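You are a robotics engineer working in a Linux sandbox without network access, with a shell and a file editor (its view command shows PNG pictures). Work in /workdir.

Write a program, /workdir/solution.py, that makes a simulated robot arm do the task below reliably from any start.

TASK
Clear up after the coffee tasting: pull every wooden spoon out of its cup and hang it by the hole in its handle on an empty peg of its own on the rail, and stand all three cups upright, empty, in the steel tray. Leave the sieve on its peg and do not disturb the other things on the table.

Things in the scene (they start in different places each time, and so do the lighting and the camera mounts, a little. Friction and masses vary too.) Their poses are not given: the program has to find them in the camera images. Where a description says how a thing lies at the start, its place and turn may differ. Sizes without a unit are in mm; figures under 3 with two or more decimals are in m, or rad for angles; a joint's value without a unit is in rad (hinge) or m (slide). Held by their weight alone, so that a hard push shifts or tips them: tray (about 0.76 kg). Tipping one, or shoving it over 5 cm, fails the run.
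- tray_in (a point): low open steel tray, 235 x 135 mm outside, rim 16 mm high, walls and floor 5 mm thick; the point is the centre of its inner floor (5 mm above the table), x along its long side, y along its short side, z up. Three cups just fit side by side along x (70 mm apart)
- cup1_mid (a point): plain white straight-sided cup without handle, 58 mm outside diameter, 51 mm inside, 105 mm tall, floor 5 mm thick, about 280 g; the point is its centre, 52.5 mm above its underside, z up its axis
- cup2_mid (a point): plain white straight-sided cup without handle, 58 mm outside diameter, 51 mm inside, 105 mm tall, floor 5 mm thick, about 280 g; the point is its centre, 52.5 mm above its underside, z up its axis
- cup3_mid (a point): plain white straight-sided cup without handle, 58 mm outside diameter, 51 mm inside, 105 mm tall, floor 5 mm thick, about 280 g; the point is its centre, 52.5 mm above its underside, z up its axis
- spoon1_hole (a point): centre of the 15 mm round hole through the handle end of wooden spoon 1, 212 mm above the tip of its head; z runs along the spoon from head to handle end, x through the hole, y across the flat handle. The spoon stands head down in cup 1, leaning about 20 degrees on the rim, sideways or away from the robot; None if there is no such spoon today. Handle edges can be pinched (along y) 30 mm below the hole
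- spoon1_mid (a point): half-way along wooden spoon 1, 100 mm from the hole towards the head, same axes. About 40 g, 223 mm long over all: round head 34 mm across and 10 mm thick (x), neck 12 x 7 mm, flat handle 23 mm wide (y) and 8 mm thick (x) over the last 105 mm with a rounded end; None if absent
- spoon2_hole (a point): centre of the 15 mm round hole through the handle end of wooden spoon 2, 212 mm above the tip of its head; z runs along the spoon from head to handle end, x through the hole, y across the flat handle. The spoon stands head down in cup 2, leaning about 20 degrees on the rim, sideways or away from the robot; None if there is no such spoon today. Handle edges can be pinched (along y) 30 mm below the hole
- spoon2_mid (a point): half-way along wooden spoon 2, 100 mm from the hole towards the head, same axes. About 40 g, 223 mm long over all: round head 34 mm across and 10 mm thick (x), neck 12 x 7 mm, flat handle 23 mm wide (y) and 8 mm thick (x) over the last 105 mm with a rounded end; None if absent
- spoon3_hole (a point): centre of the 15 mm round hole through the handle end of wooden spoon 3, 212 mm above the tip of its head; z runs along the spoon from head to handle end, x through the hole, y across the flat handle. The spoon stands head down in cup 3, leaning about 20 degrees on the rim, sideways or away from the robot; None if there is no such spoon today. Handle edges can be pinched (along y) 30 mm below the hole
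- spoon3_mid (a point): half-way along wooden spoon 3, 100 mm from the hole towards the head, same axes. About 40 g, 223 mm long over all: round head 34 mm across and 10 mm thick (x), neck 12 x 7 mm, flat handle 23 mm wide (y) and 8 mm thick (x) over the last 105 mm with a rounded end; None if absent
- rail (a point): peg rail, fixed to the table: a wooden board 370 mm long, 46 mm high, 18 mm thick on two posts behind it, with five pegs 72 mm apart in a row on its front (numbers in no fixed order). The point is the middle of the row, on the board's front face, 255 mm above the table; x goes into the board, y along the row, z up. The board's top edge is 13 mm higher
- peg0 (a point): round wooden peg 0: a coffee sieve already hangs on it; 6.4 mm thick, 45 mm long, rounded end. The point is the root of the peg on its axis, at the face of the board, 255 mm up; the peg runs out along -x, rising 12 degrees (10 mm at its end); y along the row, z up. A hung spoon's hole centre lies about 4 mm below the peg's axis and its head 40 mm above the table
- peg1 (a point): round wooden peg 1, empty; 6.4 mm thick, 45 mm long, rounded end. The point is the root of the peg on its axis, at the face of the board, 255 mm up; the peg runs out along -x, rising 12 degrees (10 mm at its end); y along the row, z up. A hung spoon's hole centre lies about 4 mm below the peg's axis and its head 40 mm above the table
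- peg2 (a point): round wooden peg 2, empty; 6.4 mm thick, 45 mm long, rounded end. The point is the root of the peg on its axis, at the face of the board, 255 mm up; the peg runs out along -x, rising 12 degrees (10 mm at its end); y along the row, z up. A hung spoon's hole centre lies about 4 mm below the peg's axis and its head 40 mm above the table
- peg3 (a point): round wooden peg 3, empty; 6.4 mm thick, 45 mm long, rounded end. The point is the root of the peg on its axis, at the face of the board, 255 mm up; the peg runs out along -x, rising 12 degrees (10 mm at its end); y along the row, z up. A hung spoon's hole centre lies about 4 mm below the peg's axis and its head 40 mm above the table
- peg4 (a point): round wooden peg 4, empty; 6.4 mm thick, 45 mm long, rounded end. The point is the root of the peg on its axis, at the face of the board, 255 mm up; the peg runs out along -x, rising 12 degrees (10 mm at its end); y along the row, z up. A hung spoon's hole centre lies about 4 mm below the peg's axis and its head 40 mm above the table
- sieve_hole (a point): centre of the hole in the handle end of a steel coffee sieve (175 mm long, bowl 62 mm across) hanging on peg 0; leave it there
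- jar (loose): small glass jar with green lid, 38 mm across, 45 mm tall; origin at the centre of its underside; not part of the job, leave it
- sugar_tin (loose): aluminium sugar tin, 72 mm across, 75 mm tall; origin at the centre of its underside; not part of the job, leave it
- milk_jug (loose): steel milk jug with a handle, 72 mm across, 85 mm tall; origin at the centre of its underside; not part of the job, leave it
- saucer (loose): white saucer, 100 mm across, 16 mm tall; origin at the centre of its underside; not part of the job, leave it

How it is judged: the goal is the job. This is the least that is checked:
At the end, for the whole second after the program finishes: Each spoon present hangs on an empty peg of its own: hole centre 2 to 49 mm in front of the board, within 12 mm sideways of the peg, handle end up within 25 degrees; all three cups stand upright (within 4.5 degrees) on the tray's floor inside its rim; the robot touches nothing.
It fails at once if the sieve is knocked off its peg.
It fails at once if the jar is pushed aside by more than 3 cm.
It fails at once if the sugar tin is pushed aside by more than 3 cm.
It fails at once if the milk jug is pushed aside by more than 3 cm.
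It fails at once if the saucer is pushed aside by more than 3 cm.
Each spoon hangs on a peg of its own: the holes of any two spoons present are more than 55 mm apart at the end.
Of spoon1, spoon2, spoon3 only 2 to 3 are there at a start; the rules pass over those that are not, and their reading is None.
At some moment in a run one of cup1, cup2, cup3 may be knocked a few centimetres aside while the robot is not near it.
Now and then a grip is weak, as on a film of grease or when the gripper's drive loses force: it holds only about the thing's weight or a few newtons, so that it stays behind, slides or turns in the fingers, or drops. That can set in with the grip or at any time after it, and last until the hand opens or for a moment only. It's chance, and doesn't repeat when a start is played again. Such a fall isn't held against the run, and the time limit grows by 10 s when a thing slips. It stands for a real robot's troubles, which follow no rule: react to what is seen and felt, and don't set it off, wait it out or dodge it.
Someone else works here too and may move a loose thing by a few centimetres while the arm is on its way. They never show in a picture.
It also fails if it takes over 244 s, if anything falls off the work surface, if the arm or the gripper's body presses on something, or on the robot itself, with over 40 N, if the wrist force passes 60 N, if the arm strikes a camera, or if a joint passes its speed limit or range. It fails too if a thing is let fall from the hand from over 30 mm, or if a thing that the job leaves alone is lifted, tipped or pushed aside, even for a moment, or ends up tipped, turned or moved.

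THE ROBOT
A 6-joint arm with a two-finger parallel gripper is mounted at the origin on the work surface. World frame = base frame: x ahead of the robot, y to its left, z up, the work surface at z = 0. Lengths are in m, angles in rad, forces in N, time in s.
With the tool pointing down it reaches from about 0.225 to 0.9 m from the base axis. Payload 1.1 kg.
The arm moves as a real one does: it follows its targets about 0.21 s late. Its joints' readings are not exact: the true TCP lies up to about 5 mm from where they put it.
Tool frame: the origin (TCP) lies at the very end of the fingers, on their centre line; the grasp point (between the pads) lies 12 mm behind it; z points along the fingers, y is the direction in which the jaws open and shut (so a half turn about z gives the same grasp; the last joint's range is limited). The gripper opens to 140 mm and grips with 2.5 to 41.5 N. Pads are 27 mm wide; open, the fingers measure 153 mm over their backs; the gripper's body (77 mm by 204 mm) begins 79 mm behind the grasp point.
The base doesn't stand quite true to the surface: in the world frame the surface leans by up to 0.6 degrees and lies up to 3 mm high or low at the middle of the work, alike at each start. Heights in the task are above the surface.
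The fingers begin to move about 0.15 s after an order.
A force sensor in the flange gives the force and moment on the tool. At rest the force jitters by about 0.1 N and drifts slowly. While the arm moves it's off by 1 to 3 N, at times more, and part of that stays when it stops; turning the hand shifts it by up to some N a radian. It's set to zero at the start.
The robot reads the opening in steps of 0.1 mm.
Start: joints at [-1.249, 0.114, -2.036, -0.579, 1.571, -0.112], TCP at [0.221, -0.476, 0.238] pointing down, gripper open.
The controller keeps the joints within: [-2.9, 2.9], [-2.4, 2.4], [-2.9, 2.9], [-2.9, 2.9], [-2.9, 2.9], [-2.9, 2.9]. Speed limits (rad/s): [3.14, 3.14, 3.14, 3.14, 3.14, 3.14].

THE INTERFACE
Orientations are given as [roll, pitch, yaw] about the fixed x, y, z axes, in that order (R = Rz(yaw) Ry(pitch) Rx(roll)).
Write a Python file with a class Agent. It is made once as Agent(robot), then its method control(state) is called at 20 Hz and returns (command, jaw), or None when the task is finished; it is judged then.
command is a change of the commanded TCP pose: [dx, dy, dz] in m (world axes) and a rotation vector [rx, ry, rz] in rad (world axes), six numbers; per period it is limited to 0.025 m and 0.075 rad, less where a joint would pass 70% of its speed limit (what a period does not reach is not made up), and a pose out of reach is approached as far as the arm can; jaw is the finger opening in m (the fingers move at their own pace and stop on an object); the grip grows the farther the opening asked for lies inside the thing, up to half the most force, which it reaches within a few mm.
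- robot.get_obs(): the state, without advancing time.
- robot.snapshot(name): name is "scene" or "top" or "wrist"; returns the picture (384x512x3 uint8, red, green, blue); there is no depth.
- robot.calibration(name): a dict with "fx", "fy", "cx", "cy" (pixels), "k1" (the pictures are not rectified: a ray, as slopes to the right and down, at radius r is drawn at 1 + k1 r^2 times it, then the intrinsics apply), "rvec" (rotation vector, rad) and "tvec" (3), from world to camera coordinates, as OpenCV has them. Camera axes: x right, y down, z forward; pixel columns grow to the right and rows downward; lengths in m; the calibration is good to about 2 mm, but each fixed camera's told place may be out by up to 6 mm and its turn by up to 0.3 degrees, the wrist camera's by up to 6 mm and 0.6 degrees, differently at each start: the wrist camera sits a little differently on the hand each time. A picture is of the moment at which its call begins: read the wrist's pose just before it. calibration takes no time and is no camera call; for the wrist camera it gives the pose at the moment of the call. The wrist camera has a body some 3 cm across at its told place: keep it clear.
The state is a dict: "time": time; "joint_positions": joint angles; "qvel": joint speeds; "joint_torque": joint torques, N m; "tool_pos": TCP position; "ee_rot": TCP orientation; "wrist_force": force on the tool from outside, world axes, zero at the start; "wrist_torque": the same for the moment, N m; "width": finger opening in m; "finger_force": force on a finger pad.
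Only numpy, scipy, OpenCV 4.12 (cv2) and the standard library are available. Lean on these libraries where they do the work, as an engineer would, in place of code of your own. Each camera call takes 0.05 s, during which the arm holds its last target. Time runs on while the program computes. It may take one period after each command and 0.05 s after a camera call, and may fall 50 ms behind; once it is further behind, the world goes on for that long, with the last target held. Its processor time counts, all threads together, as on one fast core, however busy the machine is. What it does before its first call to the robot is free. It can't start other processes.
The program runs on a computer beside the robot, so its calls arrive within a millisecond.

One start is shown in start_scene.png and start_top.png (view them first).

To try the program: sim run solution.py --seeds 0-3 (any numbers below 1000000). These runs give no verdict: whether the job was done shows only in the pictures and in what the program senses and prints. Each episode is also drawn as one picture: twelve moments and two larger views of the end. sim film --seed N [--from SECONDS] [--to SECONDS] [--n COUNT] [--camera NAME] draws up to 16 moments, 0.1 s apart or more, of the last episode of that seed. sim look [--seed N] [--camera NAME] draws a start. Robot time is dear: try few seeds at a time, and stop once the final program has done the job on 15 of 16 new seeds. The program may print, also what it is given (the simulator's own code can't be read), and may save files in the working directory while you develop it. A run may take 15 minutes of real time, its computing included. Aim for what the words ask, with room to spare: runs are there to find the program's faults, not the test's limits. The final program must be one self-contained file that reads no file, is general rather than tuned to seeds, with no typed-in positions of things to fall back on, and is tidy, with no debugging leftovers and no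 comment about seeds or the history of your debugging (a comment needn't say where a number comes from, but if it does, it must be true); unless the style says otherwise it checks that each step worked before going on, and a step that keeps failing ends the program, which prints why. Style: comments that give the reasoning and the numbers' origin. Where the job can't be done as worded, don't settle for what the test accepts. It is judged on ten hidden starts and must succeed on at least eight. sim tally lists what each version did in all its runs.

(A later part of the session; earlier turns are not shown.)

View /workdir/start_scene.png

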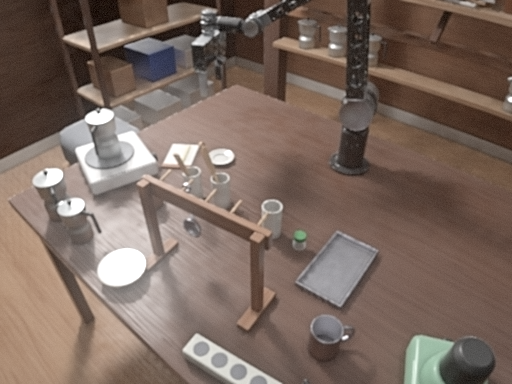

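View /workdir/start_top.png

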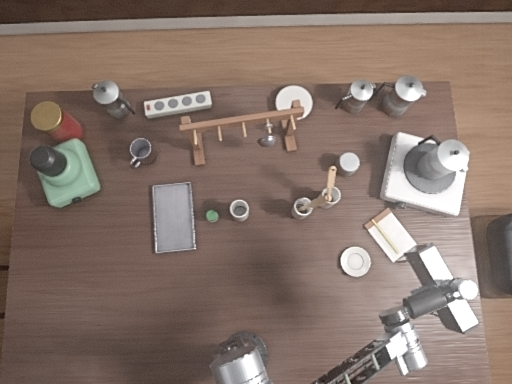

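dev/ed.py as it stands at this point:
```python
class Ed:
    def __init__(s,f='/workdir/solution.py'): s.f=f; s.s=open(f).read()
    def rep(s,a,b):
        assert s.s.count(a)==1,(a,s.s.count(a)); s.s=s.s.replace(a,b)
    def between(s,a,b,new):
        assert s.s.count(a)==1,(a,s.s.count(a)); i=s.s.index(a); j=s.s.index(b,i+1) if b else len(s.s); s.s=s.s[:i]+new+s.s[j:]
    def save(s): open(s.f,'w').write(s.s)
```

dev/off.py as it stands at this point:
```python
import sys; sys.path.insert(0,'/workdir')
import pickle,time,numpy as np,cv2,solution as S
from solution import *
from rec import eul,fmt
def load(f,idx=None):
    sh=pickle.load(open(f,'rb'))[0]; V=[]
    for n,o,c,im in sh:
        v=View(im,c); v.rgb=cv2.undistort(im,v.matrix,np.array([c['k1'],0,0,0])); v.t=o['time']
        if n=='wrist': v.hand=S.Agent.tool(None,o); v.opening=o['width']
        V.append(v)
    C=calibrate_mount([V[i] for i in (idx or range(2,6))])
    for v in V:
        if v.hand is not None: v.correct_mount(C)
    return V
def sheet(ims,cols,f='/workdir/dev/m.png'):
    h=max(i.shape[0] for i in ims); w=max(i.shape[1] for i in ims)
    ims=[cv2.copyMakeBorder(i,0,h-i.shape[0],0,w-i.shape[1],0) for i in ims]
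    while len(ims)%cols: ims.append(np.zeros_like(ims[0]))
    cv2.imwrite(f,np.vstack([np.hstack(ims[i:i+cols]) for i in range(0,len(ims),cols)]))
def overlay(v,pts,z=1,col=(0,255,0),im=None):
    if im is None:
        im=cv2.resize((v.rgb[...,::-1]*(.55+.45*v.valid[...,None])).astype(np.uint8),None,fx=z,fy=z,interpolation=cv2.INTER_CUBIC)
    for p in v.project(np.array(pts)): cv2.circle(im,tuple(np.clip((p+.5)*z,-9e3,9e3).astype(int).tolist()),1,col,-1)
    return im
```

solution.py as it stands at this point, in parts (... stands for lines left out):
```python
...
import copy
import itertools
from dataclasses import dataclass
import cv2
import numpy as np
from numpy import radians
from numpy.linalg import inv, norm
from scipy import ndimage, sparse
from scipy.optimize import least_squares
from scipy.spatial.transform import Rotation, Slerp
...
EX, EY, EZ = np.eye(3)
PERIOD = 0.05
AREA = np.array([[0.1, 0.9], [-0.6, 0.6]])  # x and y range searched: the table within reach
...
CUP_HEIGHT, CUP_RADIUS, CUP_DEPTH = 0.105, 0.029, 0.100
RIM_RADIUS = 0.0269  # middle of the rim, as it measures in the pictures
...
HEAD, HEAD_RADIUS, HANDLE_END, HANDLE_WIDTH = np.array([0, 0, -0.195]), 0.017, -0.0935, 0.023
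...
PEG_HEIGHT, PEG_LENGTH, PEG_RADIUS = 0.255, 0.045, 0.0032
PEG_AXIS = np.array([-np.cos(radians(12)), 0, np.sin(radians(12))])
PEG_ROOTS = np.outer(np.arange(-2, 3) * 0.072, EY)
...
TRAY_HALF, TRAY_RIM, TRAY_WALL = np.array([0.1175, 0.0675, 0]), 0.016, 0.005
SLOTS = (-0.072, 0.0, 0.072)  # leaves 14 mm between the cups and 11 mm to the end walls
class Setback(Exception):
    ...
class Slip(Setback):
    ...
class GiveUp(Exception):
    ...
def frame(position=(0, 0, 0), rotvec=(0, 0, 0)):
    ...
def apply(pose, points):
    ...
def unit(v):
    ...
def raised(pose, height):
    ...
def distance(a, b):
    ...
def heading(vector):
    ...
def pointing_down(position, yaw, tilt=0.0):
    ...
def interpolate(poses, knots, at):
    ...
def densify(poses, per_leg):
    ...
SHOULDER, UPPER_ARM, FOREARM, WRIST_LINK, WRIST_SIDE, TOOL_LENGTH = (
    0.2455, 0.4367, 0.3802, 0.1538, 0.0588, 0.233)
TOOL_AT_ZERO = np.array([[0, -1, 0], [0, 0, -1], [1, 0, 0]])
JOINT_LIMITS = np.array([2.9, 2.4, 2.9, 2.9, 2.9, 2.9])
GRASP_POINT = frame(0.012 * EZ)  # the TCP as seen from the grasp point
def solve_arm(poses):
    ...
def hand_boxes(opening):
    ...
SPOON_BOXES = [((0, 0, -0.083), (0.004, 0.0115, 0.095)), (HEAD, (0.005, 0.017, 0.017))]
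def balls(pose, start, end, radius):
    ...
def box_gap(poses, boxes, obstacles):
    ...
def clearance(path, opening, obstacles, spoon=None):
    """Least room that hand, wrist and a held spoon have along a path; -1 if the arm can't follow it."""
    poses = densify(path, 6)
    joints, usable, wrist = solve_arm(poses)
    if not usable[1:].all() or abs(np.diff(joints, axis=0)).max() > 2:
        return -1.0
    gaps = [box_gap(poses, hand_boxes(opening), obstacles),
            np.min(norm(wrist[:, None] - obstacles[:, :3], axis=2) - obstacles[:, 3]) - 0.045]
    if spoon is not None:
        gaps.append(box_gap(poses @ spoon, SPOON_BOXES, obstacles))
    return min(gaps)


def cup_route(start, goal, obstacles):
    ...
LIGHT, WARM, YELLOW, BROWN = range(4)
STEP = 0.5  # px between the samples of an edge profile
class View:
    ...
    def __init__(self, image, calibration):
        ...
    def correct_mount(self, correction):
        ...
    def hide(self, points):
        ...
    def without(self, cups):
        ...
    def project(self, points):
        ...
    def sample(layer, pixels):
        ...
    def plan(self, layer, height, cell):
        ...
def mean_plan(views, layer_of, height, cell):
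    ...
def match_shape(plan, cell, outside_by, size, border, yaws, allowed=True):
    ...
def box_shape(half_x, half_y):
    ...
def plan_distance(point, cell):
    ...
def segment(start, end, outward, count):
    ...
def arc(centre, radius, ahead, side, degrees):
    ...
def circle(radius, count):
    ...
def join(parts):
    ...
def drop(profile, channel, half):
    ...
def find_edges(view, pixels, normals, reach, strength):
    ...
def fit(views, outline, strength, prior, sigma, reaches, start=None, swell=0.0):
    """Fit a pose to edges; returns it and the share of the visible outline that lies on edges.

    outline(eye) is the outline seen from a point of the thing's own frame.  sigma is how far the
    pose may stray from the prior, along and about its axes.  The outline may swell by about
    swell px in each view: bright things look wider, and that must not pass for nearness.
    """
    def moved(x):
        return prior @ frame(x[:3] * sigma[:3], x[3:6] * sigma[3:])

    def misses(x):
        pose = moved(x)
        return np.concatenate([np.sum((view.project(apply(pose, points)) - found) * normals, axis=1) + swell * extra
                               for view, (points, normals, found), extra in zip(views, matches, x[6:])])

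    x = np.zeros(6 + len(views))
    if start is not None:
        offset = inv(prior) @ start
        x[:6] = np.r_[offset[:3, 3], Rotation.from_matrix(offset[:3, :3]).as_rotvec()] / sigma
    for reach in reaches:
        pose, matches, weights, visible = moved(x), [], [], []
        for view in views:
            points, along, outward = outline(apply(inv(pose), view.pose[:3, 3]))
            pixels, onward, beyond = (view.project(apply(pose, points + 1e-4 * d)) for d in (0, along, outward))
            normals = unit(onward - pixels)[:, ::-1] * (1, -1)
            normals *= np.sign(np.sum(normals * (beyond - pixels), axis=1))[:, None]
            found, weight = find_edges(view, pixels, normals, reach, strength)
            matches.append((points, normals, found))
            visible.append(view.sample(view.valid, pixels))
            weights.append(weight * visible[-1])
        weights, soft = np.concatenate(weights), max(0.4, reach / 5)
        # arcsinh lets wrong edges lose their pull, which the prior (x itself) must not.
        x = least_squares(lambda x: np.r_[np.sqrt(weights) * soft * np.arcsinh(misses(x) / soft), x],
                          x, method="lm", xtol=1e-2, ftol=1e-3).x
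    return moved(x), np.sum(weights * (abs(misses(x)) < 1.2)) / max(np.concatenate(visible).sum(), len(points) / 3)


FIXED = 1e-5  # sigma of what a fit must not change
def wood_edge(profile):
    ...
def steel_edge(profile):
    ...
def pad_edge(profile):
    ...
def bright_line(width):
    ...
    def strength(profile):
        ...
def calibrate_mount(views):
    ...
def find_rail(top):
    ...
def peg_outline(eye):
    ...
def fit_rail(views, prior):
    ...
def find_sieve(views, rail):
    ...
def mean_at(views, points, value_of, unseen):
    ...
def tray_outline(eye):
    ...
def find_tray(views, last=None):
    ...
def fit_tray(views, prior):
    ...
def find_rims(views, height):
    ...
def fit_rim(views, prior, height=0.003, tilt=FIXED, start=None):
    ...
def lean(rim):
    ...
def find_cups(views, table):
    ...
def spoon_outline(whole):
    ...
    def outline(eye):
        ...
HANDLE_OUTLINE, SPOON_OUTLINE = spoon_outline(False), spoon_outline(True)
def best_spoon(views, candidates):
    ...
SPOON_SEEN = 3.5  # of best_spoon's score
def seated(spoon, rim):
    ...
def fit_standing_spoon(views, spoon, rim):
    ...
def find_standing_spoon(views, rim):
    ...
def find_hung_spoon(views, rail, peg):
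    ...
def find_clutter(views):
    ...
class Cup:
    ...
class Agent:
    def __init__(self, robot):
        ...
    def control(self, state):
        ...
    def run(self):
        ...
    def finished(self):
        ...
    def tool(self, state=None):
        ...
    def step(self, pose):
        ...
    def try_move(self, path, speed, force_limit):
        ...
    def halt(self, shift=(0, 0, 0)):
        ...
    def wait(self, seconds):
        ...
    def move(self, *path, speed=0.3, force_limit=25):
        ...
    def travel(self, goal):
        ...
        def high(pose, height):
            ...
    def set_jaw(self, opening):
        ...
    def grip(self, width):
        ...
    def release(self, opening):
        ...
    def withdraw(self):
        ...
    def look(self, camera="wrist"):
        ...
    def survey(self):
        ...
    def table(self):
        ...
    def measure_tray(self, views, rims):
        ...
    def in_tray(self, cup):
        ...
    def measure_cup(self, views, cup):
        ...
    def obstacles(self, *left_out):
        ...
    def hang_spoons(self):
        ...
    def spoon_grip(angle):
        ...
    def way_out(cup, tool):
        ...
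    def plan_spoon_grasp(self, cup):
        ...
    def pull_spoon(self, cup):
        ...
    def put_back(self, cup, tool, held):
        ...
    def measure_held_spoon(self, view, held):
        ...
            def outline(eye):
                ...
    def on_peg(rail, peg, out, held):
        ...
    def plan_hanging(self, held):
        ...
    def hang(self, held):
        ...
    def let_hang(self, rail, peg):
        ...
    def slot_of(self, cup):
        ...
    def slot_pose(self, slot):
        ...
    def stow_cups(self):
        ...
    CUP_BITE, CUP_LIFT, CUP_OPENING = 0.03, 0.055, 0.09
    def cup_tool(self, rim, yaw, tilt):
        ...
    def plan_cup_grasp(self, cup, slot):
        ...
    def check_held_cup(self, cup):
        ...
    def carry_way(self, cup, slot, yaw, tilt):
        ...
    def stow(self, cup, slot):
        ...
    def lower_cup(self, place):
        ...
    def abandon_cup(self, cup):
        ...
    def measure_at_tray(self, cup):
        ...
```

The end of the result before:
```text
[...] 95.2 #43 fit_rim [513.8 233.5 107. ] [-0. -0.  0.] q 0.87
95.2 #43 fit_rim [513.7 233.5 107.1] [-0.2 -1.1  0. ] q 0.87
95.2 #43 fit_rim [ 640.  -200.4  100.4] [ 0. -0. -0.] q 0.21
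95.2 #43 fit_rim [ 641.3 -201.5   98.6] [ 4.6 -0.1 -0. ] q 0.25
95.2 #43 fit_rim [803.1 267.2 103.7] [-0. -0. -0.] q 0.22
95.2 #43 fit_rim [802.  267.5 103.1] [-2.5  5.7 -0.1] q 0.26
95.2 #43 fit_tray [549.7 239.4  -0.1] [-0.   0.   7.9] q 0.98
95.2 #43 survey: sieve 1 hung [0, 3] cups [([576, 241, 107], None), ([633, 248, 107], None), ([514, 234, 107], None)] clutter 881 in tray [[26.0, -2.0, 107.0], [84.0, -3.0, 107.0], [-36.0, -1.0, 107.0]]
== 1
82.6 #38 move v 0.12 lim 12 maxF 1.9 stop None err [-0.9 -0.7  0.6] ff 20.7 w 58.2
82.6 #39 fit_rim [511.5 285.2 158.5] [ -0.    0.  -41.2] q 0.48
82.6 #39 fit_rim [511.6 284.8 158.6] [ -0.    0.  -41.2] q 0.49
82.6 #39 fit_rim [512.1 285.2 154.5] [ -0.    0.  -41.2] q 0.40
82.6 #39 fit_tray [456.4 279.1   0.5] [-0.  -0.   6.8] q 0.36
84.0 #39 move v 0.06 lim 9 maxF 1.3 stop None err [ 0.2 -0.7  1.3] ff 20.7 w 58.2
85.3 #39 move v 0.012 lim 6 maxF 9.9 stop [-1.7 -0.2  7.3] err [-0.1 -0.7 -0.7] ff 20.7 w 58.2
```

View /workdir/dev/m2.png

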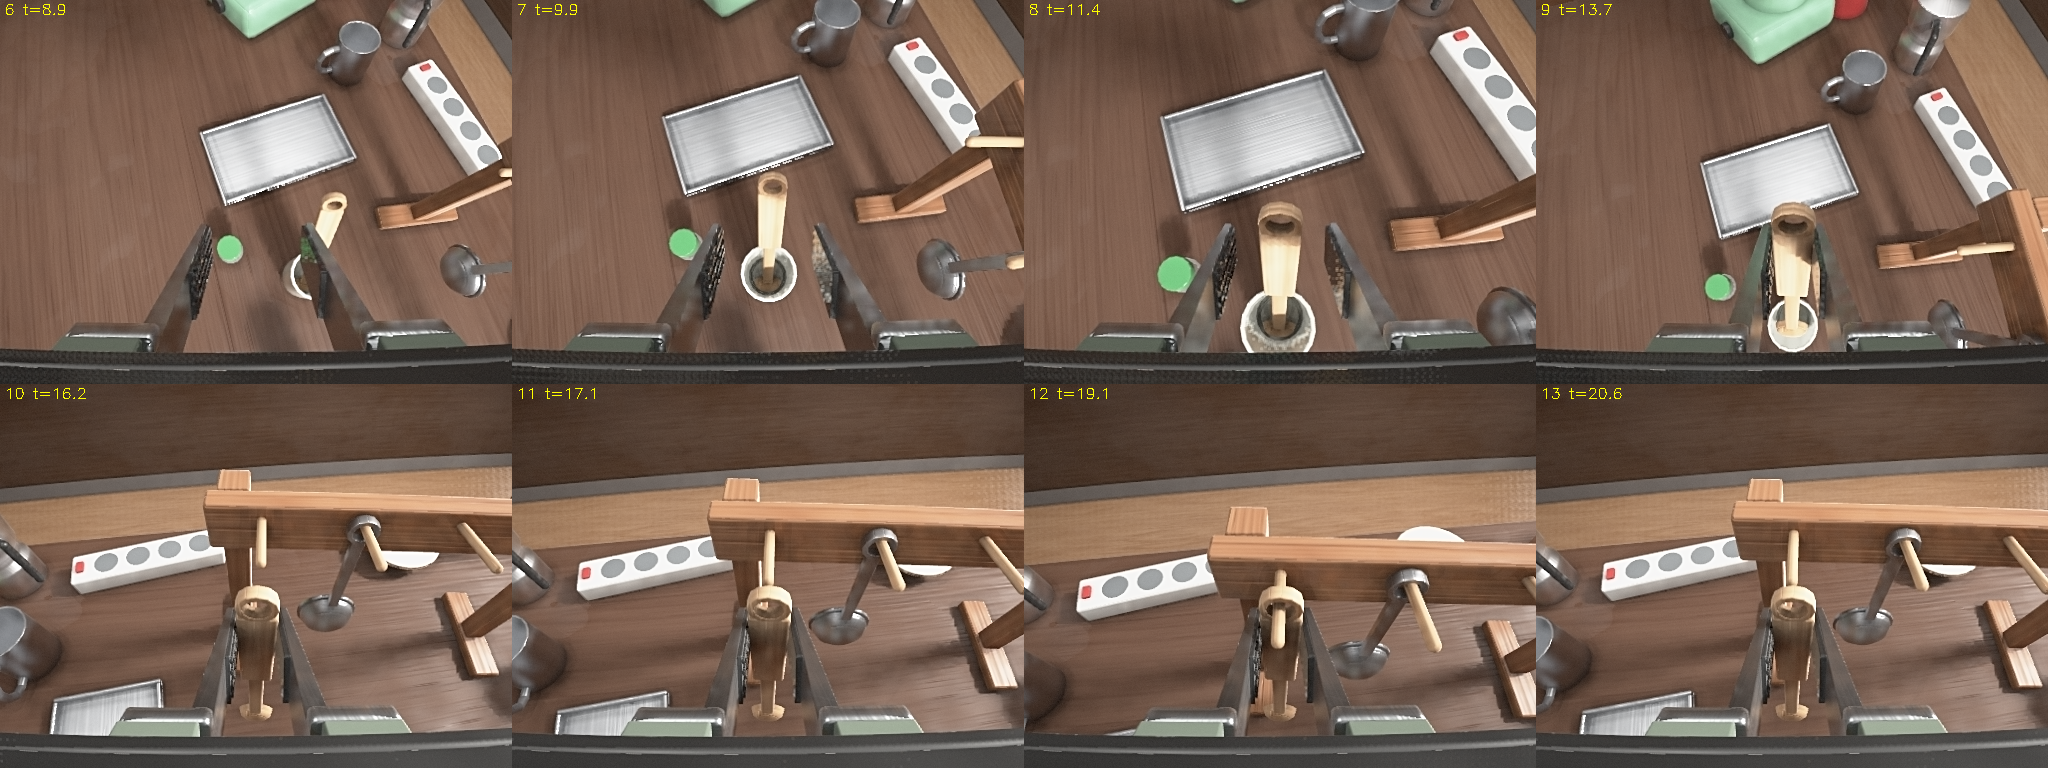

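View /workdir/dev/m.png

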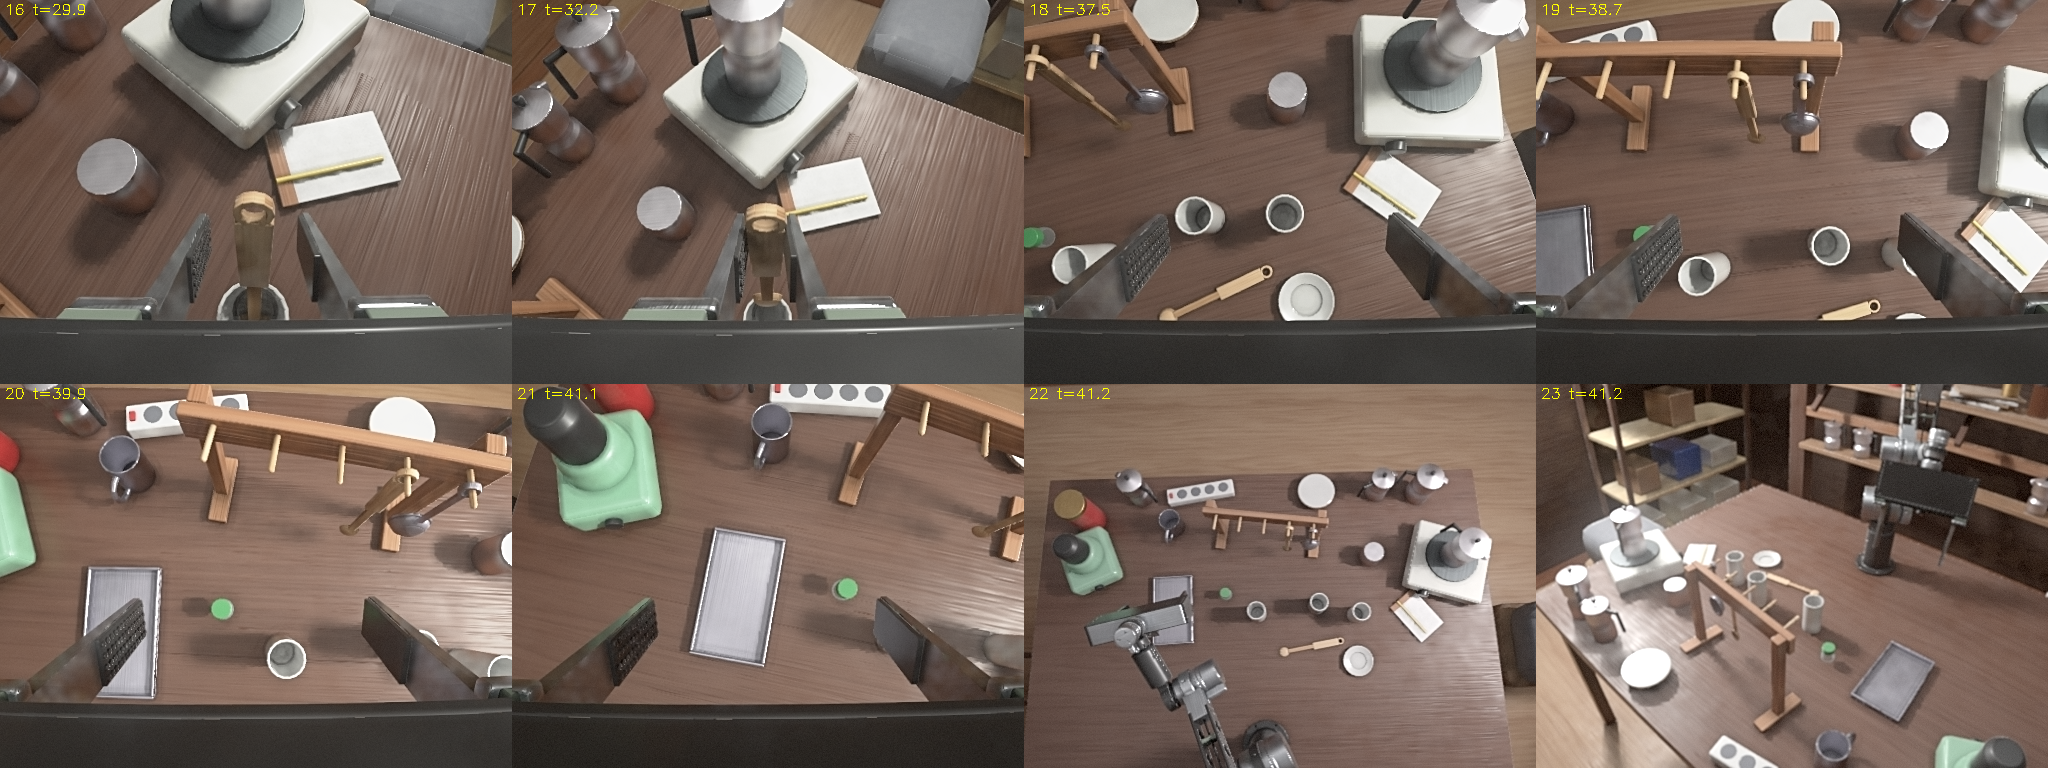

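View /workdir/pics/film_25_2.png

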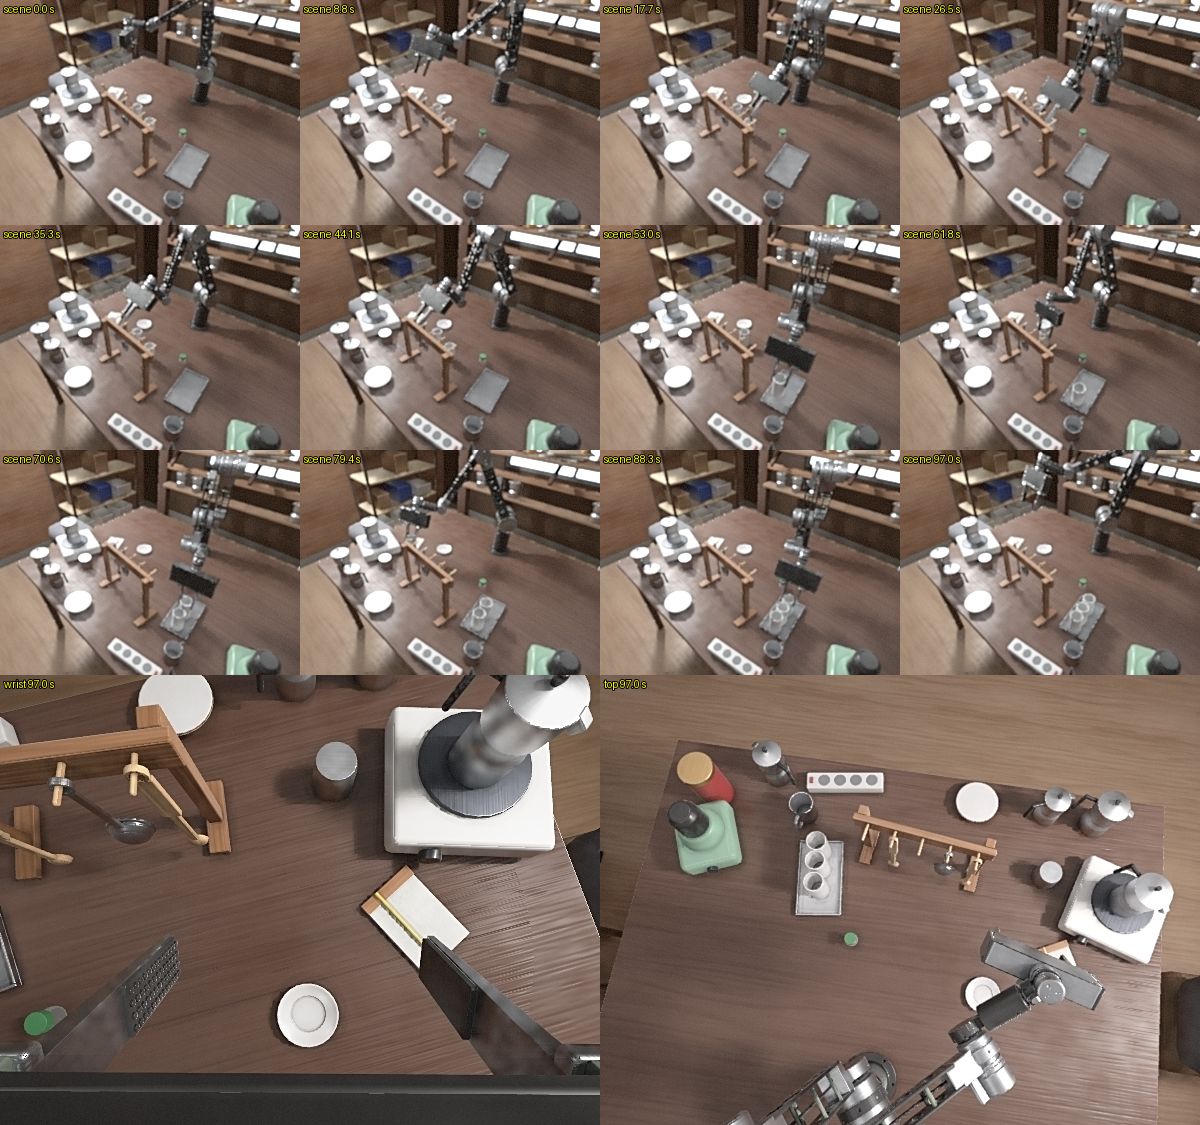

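```bash
cd /workdir/dev; python3 - <<'E'
from ed import Ed
e=Ed(); rep=e.rep
e.between("        # arcsinh lets wrong","    return moved(x), np.sum",'''        # arcsinh lets wrong edges lose their pull, which the prior (x itself) must not.  The step is
        # solved for, not x, because the solver scales its first move by the size of its start.
        x += least_squares(lambda step: np.r_[np.sqrt(weights) * soft * np.arcsinh(misses(x + step) / soft), x + step],
                           np.zeros(len(x)), method="lm", x_scale=1.0, xtol=1e-2, ftol=1e-3).x
''')
e.save()
E
python3 - <<'E'
import pickle,numpy as np
np.set_printoptions(precision=1,suppress=True,linewidth=200)
S,L=pickle.load(open('../data/r4.pkl','rb'))
print([('%.2f %.1f'%(s['time'],s['finger_force'])) for s in L if 30.3<s['time']<31.2])
E
cat > t3.py <<'E'
from off import *
import re
A=S.Agent(None); ims=[]
for k in (0,1,2,3,4):
    V=load(f'../data/r{k}.pkl'); n=0
    for l in open(f'../data/r{k}.txt'):
        if 'held spoon' not in l: continue
        i=int(l.split()[1][1:]); x=[float(a) for a in re.findall(r'-?\d+\.\d*',l.split('held spoon')[1])]
        h=frame(np.array(x[:3])/1e3,Rotation.from_euler('xyz',x[3:6],degrees=True).as_rotvec())
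        if k==0 and i>13: continue
        t=time.time(); r=A.measure_held_spoon(V[i],h); print(k,i,fmt(h),'->',fmt(r),'%.2f'%(time.time()-t))
        if (k,i) in ((0,9),(0,10),(0,12),(4,17),(1,9),(1,12),(2,9),(2,12),(3,36),(3,40),(2,18),(4,10)):
            T=V[i].hand@r; ims.append(overlay(V[i],apply(T,SPOON_OUTLINE(apply(inv(T),V[i].pose[:3,3]))[0]),4)[680:1400,860:1180])
sheet(ims,6)
E
python3 t3.py
```

View /workdir/dev/m.png

```text
['30.32 20.7', '30.38 20.7', '30.43 20.7', '30.48 20.7', '30.52 20.7', '30.57 10.8', '30.62 9.6', '30.68 9.5', '30.73 9.5', '30.77 9.5', '30.82 9.5', '30.88 9.5', '30.93 9.5', '30.98 9.5', '31.02 9.5', '31.07 9.5', '31.12 9.5', '31.18 9.5']
0 9 [ 24.1   0.1 -28. ] [177.2 -55.1   3.6] -> [ 23.9   1.1 -28.1] [176.4 -54.7   4.7] 0.10
0 10 [ 24.1   0.1 -28. ] [177.2 -55.1   3.6] -> [ 24.    0.7 -28.4] [177.8 -54.5   2.7] 0.14
0 11 [ 24.1   0.1 -28. ] [177.2 -55.1   3.6] -> [ 23.8   0.7 -28.1] [178.4 -54.7   2.1] 0.11
0 12 [ 24.1   0.1 -28. ] [177.2 -55.1   3.6] -> [ 24.    0.8 -28.1] [178.7 -54.9   1.7] 0.10
0 13 [ 24.1   0.1 -28. ] [177.2 -55.1   3.6] -> [ 23.7   0.7 -28. ] [179.1 -54.7   1.2] 0.11
1 9 [ 23.6  -0.1 -27.9] [-179.3  -55.1   -1.2] -> [ 23.3   0.6 -28. ] [-179.1  -54.6   -1.1] 0.11
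1 10 [ 23.6  -0.1 -27.9] [-179.3  -55.1   -1.2] -> [ 23.3   0.5 -27.9] [-179.3  -54.8   -0.8] 0.11
1 11 [ 23.3   0.6 -27.7] [-179.5  -55.    -0.6] -> [ 23.3   0.5 -27.8] [-179.5  -54.7   -0.7] 0.10
1 12 [ 23.3   0.6 -27.7] [-179.5  -55.    -0.6] -> [ 23.3   0.6 -27.8] [-179.8  -54.8   -0.2] 0.13
1 17 [ 23.9   0.  -27.7] [179.7 -55.1   0.5] -> [ 23.7   0.4 -27.9] [177.1 -54.6   3.8] 0.11
1 18 [ 23.7   0.4 -27.9] [176.8 -54.6   4.2] -> [ 23.7   0.6 -27.8] [174.9 -54.6   6.5] 0.11
1 19 [ 23.7   0.4 -27.9] [176.8 -54.6   4.2] -> [ 23.6   0.6 -27.8] [174.9 -54.6   6.5] 0.10
1 20 [ 23.7   0.4 -27.9] [176.8 -54.6   4.2] -> [ 23.7   0.6 -27.8] [175.1 -54.6   6.3] 0.10
1 31 [ 24.2  -0.  -27.5] [178.8 -55.1   1.4] -> [ 24.1   0.4 -27.8] [179.1 -54.6   1.4] 0.10
1 32 [ 24.2  -0.  -27.5] [178.8 -55.1   1.4] -> [ 24.2   0.3 -27.7] [178.  -54.8   2.4] 0.11
1 33 [ 24.2   0.3 -27.6] [176.9 -54.9   3.7] -> [ 24.1   0.3 -27.7] [177.5 -54.7   3. ] 0.11
1 34 [ 24.2   0.3 -27.6] [176.9 -54.9   3.7] -> [ 24.2   0.4 -27.7] [177.7 -54.7   2.8] 0.10
2 9 [ 24.   -0.  -27.5] [179.5 -55.1   0.5] -> [ 23.6   0.7 -27.9] [179.6 -54.1   0.7] 0.11
2 10 [ 23.6   0.6 -28. ] [179.4 -54.    0.8] -> [ 23.7   0.7 -28.2] [179.7 -53.7   0.7] 0.10
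2 11 [ 23.6   0.6 -28. ] [179.4 -54.    0.8] -> [ 23.7   0.7 -28.1] [179.3 -53.9   1. ] 0.11
2 12 [ 23.6   0.6 -28. ] [179.4 -54.    0.8] -> [ 23.4   0.8 -28. ] [178.9 -53.7   1.9] 0.12
2 17 [ 24.1   0.1 -27.5] [-178.   -55.1   -2.3] -> [ 23.    0.5 -26.6] [-177.6  -55.4   -2.6] 0.11
2 18 [ 24.1   0.1 -27.5] [-178.   -55.1   -2.3] -> [ 23.4   0.8 -26.8] [-177.8  -55.4   -2.5] 0.11
2 19 [ 23.4   0.7 -26.6] [-176.1  -55.8   -4.7] -> [ 23.4   0.9 -26.9] [-177.4  -55.3   -2.9] 0.11
2 20 [ 23.4   0.7 -26.6] [-176.1  -55.8   -4.7] -> [ 23.2   0.7 -26.8] [-177.8  -55.3   -2.4] 0.11
3 18 [ 23.7   0.2 -28.2] [174.3 -54.9   7.4] -> [ 23.3   0.6 -28. ] [177.2 -55.    3.7] 0.16
3 19 [ 23.7   0.2 -28.2] [174.3 -54.9   7.4] -> [ 23.2   0.7 -27.8] [176.4 -55.3   4.1] 0.16
3 20 [ 23.1   0.6 -27.3] [176.9 -55.8   3.5] -> [ 23.2   0.6 -27.8] [179.  -55.1   0.9] 0.16
3 21 [ 23.1   0.6 -27.3] [176.9 -55.8   3.5] -> [ 23.2   0.7 -27.8] [178.5 -55.1   1.6] 0.16
3 22 [ 23.1   0.6 -27.3] [176.9 -55.8   3.5] -> [ 23.3   0.8 -27.9] [178.  -55.1   2.2] 0.14
3 36 [ 25.7   0.3 -22.3] [179.3 -63.7   1.4] -> [ 25.2   0.8 -22.1] [177.4 -63.7   3.7] 0.12
3 37 [ 25.7   0.3 -22.3] [179.3 -63.7   1.4] -> [ 25.2   0.8 -22.1] [178.3 -63.7   2.1] 0.12
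3 38 [ 25.7   0.3 -22.3] [179.3 -63.7   1.4] -> [ 25.1   0.8 -22.1] [178.2 -63.5   2.3] 0.12
3 39 [ 25.7   0.3 -22.3] [179.3 -63.7   1.4] -> [ 25.2   0.8 -22.1] [177.4 -63.6   3.2] 0.12
3 40 [ 25.7   0.3 -22.3] [179.3 -63.7   1.4] -> [ 25.3   0.8 -22.1] [178.1 -63.6   2.3] 0.13
4 9 [ 24.8  -0.1 -27. ] [178.6 -55.1   1.6] -> [ 24.9   0.4 -27.5] [174.  -54.1   7.2] 0.14
4 10 [ 24.8  -0.1 -27. ] [178.6 -55.1   1.6] -> [ 25.2   0.3 -28. ] [175.7 -53.9   5.1] 0.13
4 11 [ 24.8  -0.1 -27. ] [178.6 -55.1   1.6] -> [ 25.1   0.4 -27.8] [176.8 -54.    3.7] 0.13
4 12 [ 24.8  -0.1 -27. ] [178.6 -55.1   1.6] -> [ 25.1   0.2 -27.9] [177.1 -53.9   3.3] 0.13
Traceback (most recent call last):
  File "/workdir/dev/t3.py", line 11, in <module>
    t=time.time(); r=A.measure_held_spoon(V[i],h); print(k,i,fmt(h),'->',fmt(r),'%.2f'%(time.time()-t))
                     ~~~~~~~~~~~~~~~~~~~~^^^^^^^^
  File "/workdir/solution.py", line 951, in measure_held_spoon
    raise Setback("the spoon is not seen in the hand")
solution.Setback: the spoon is not seen in the hand
```

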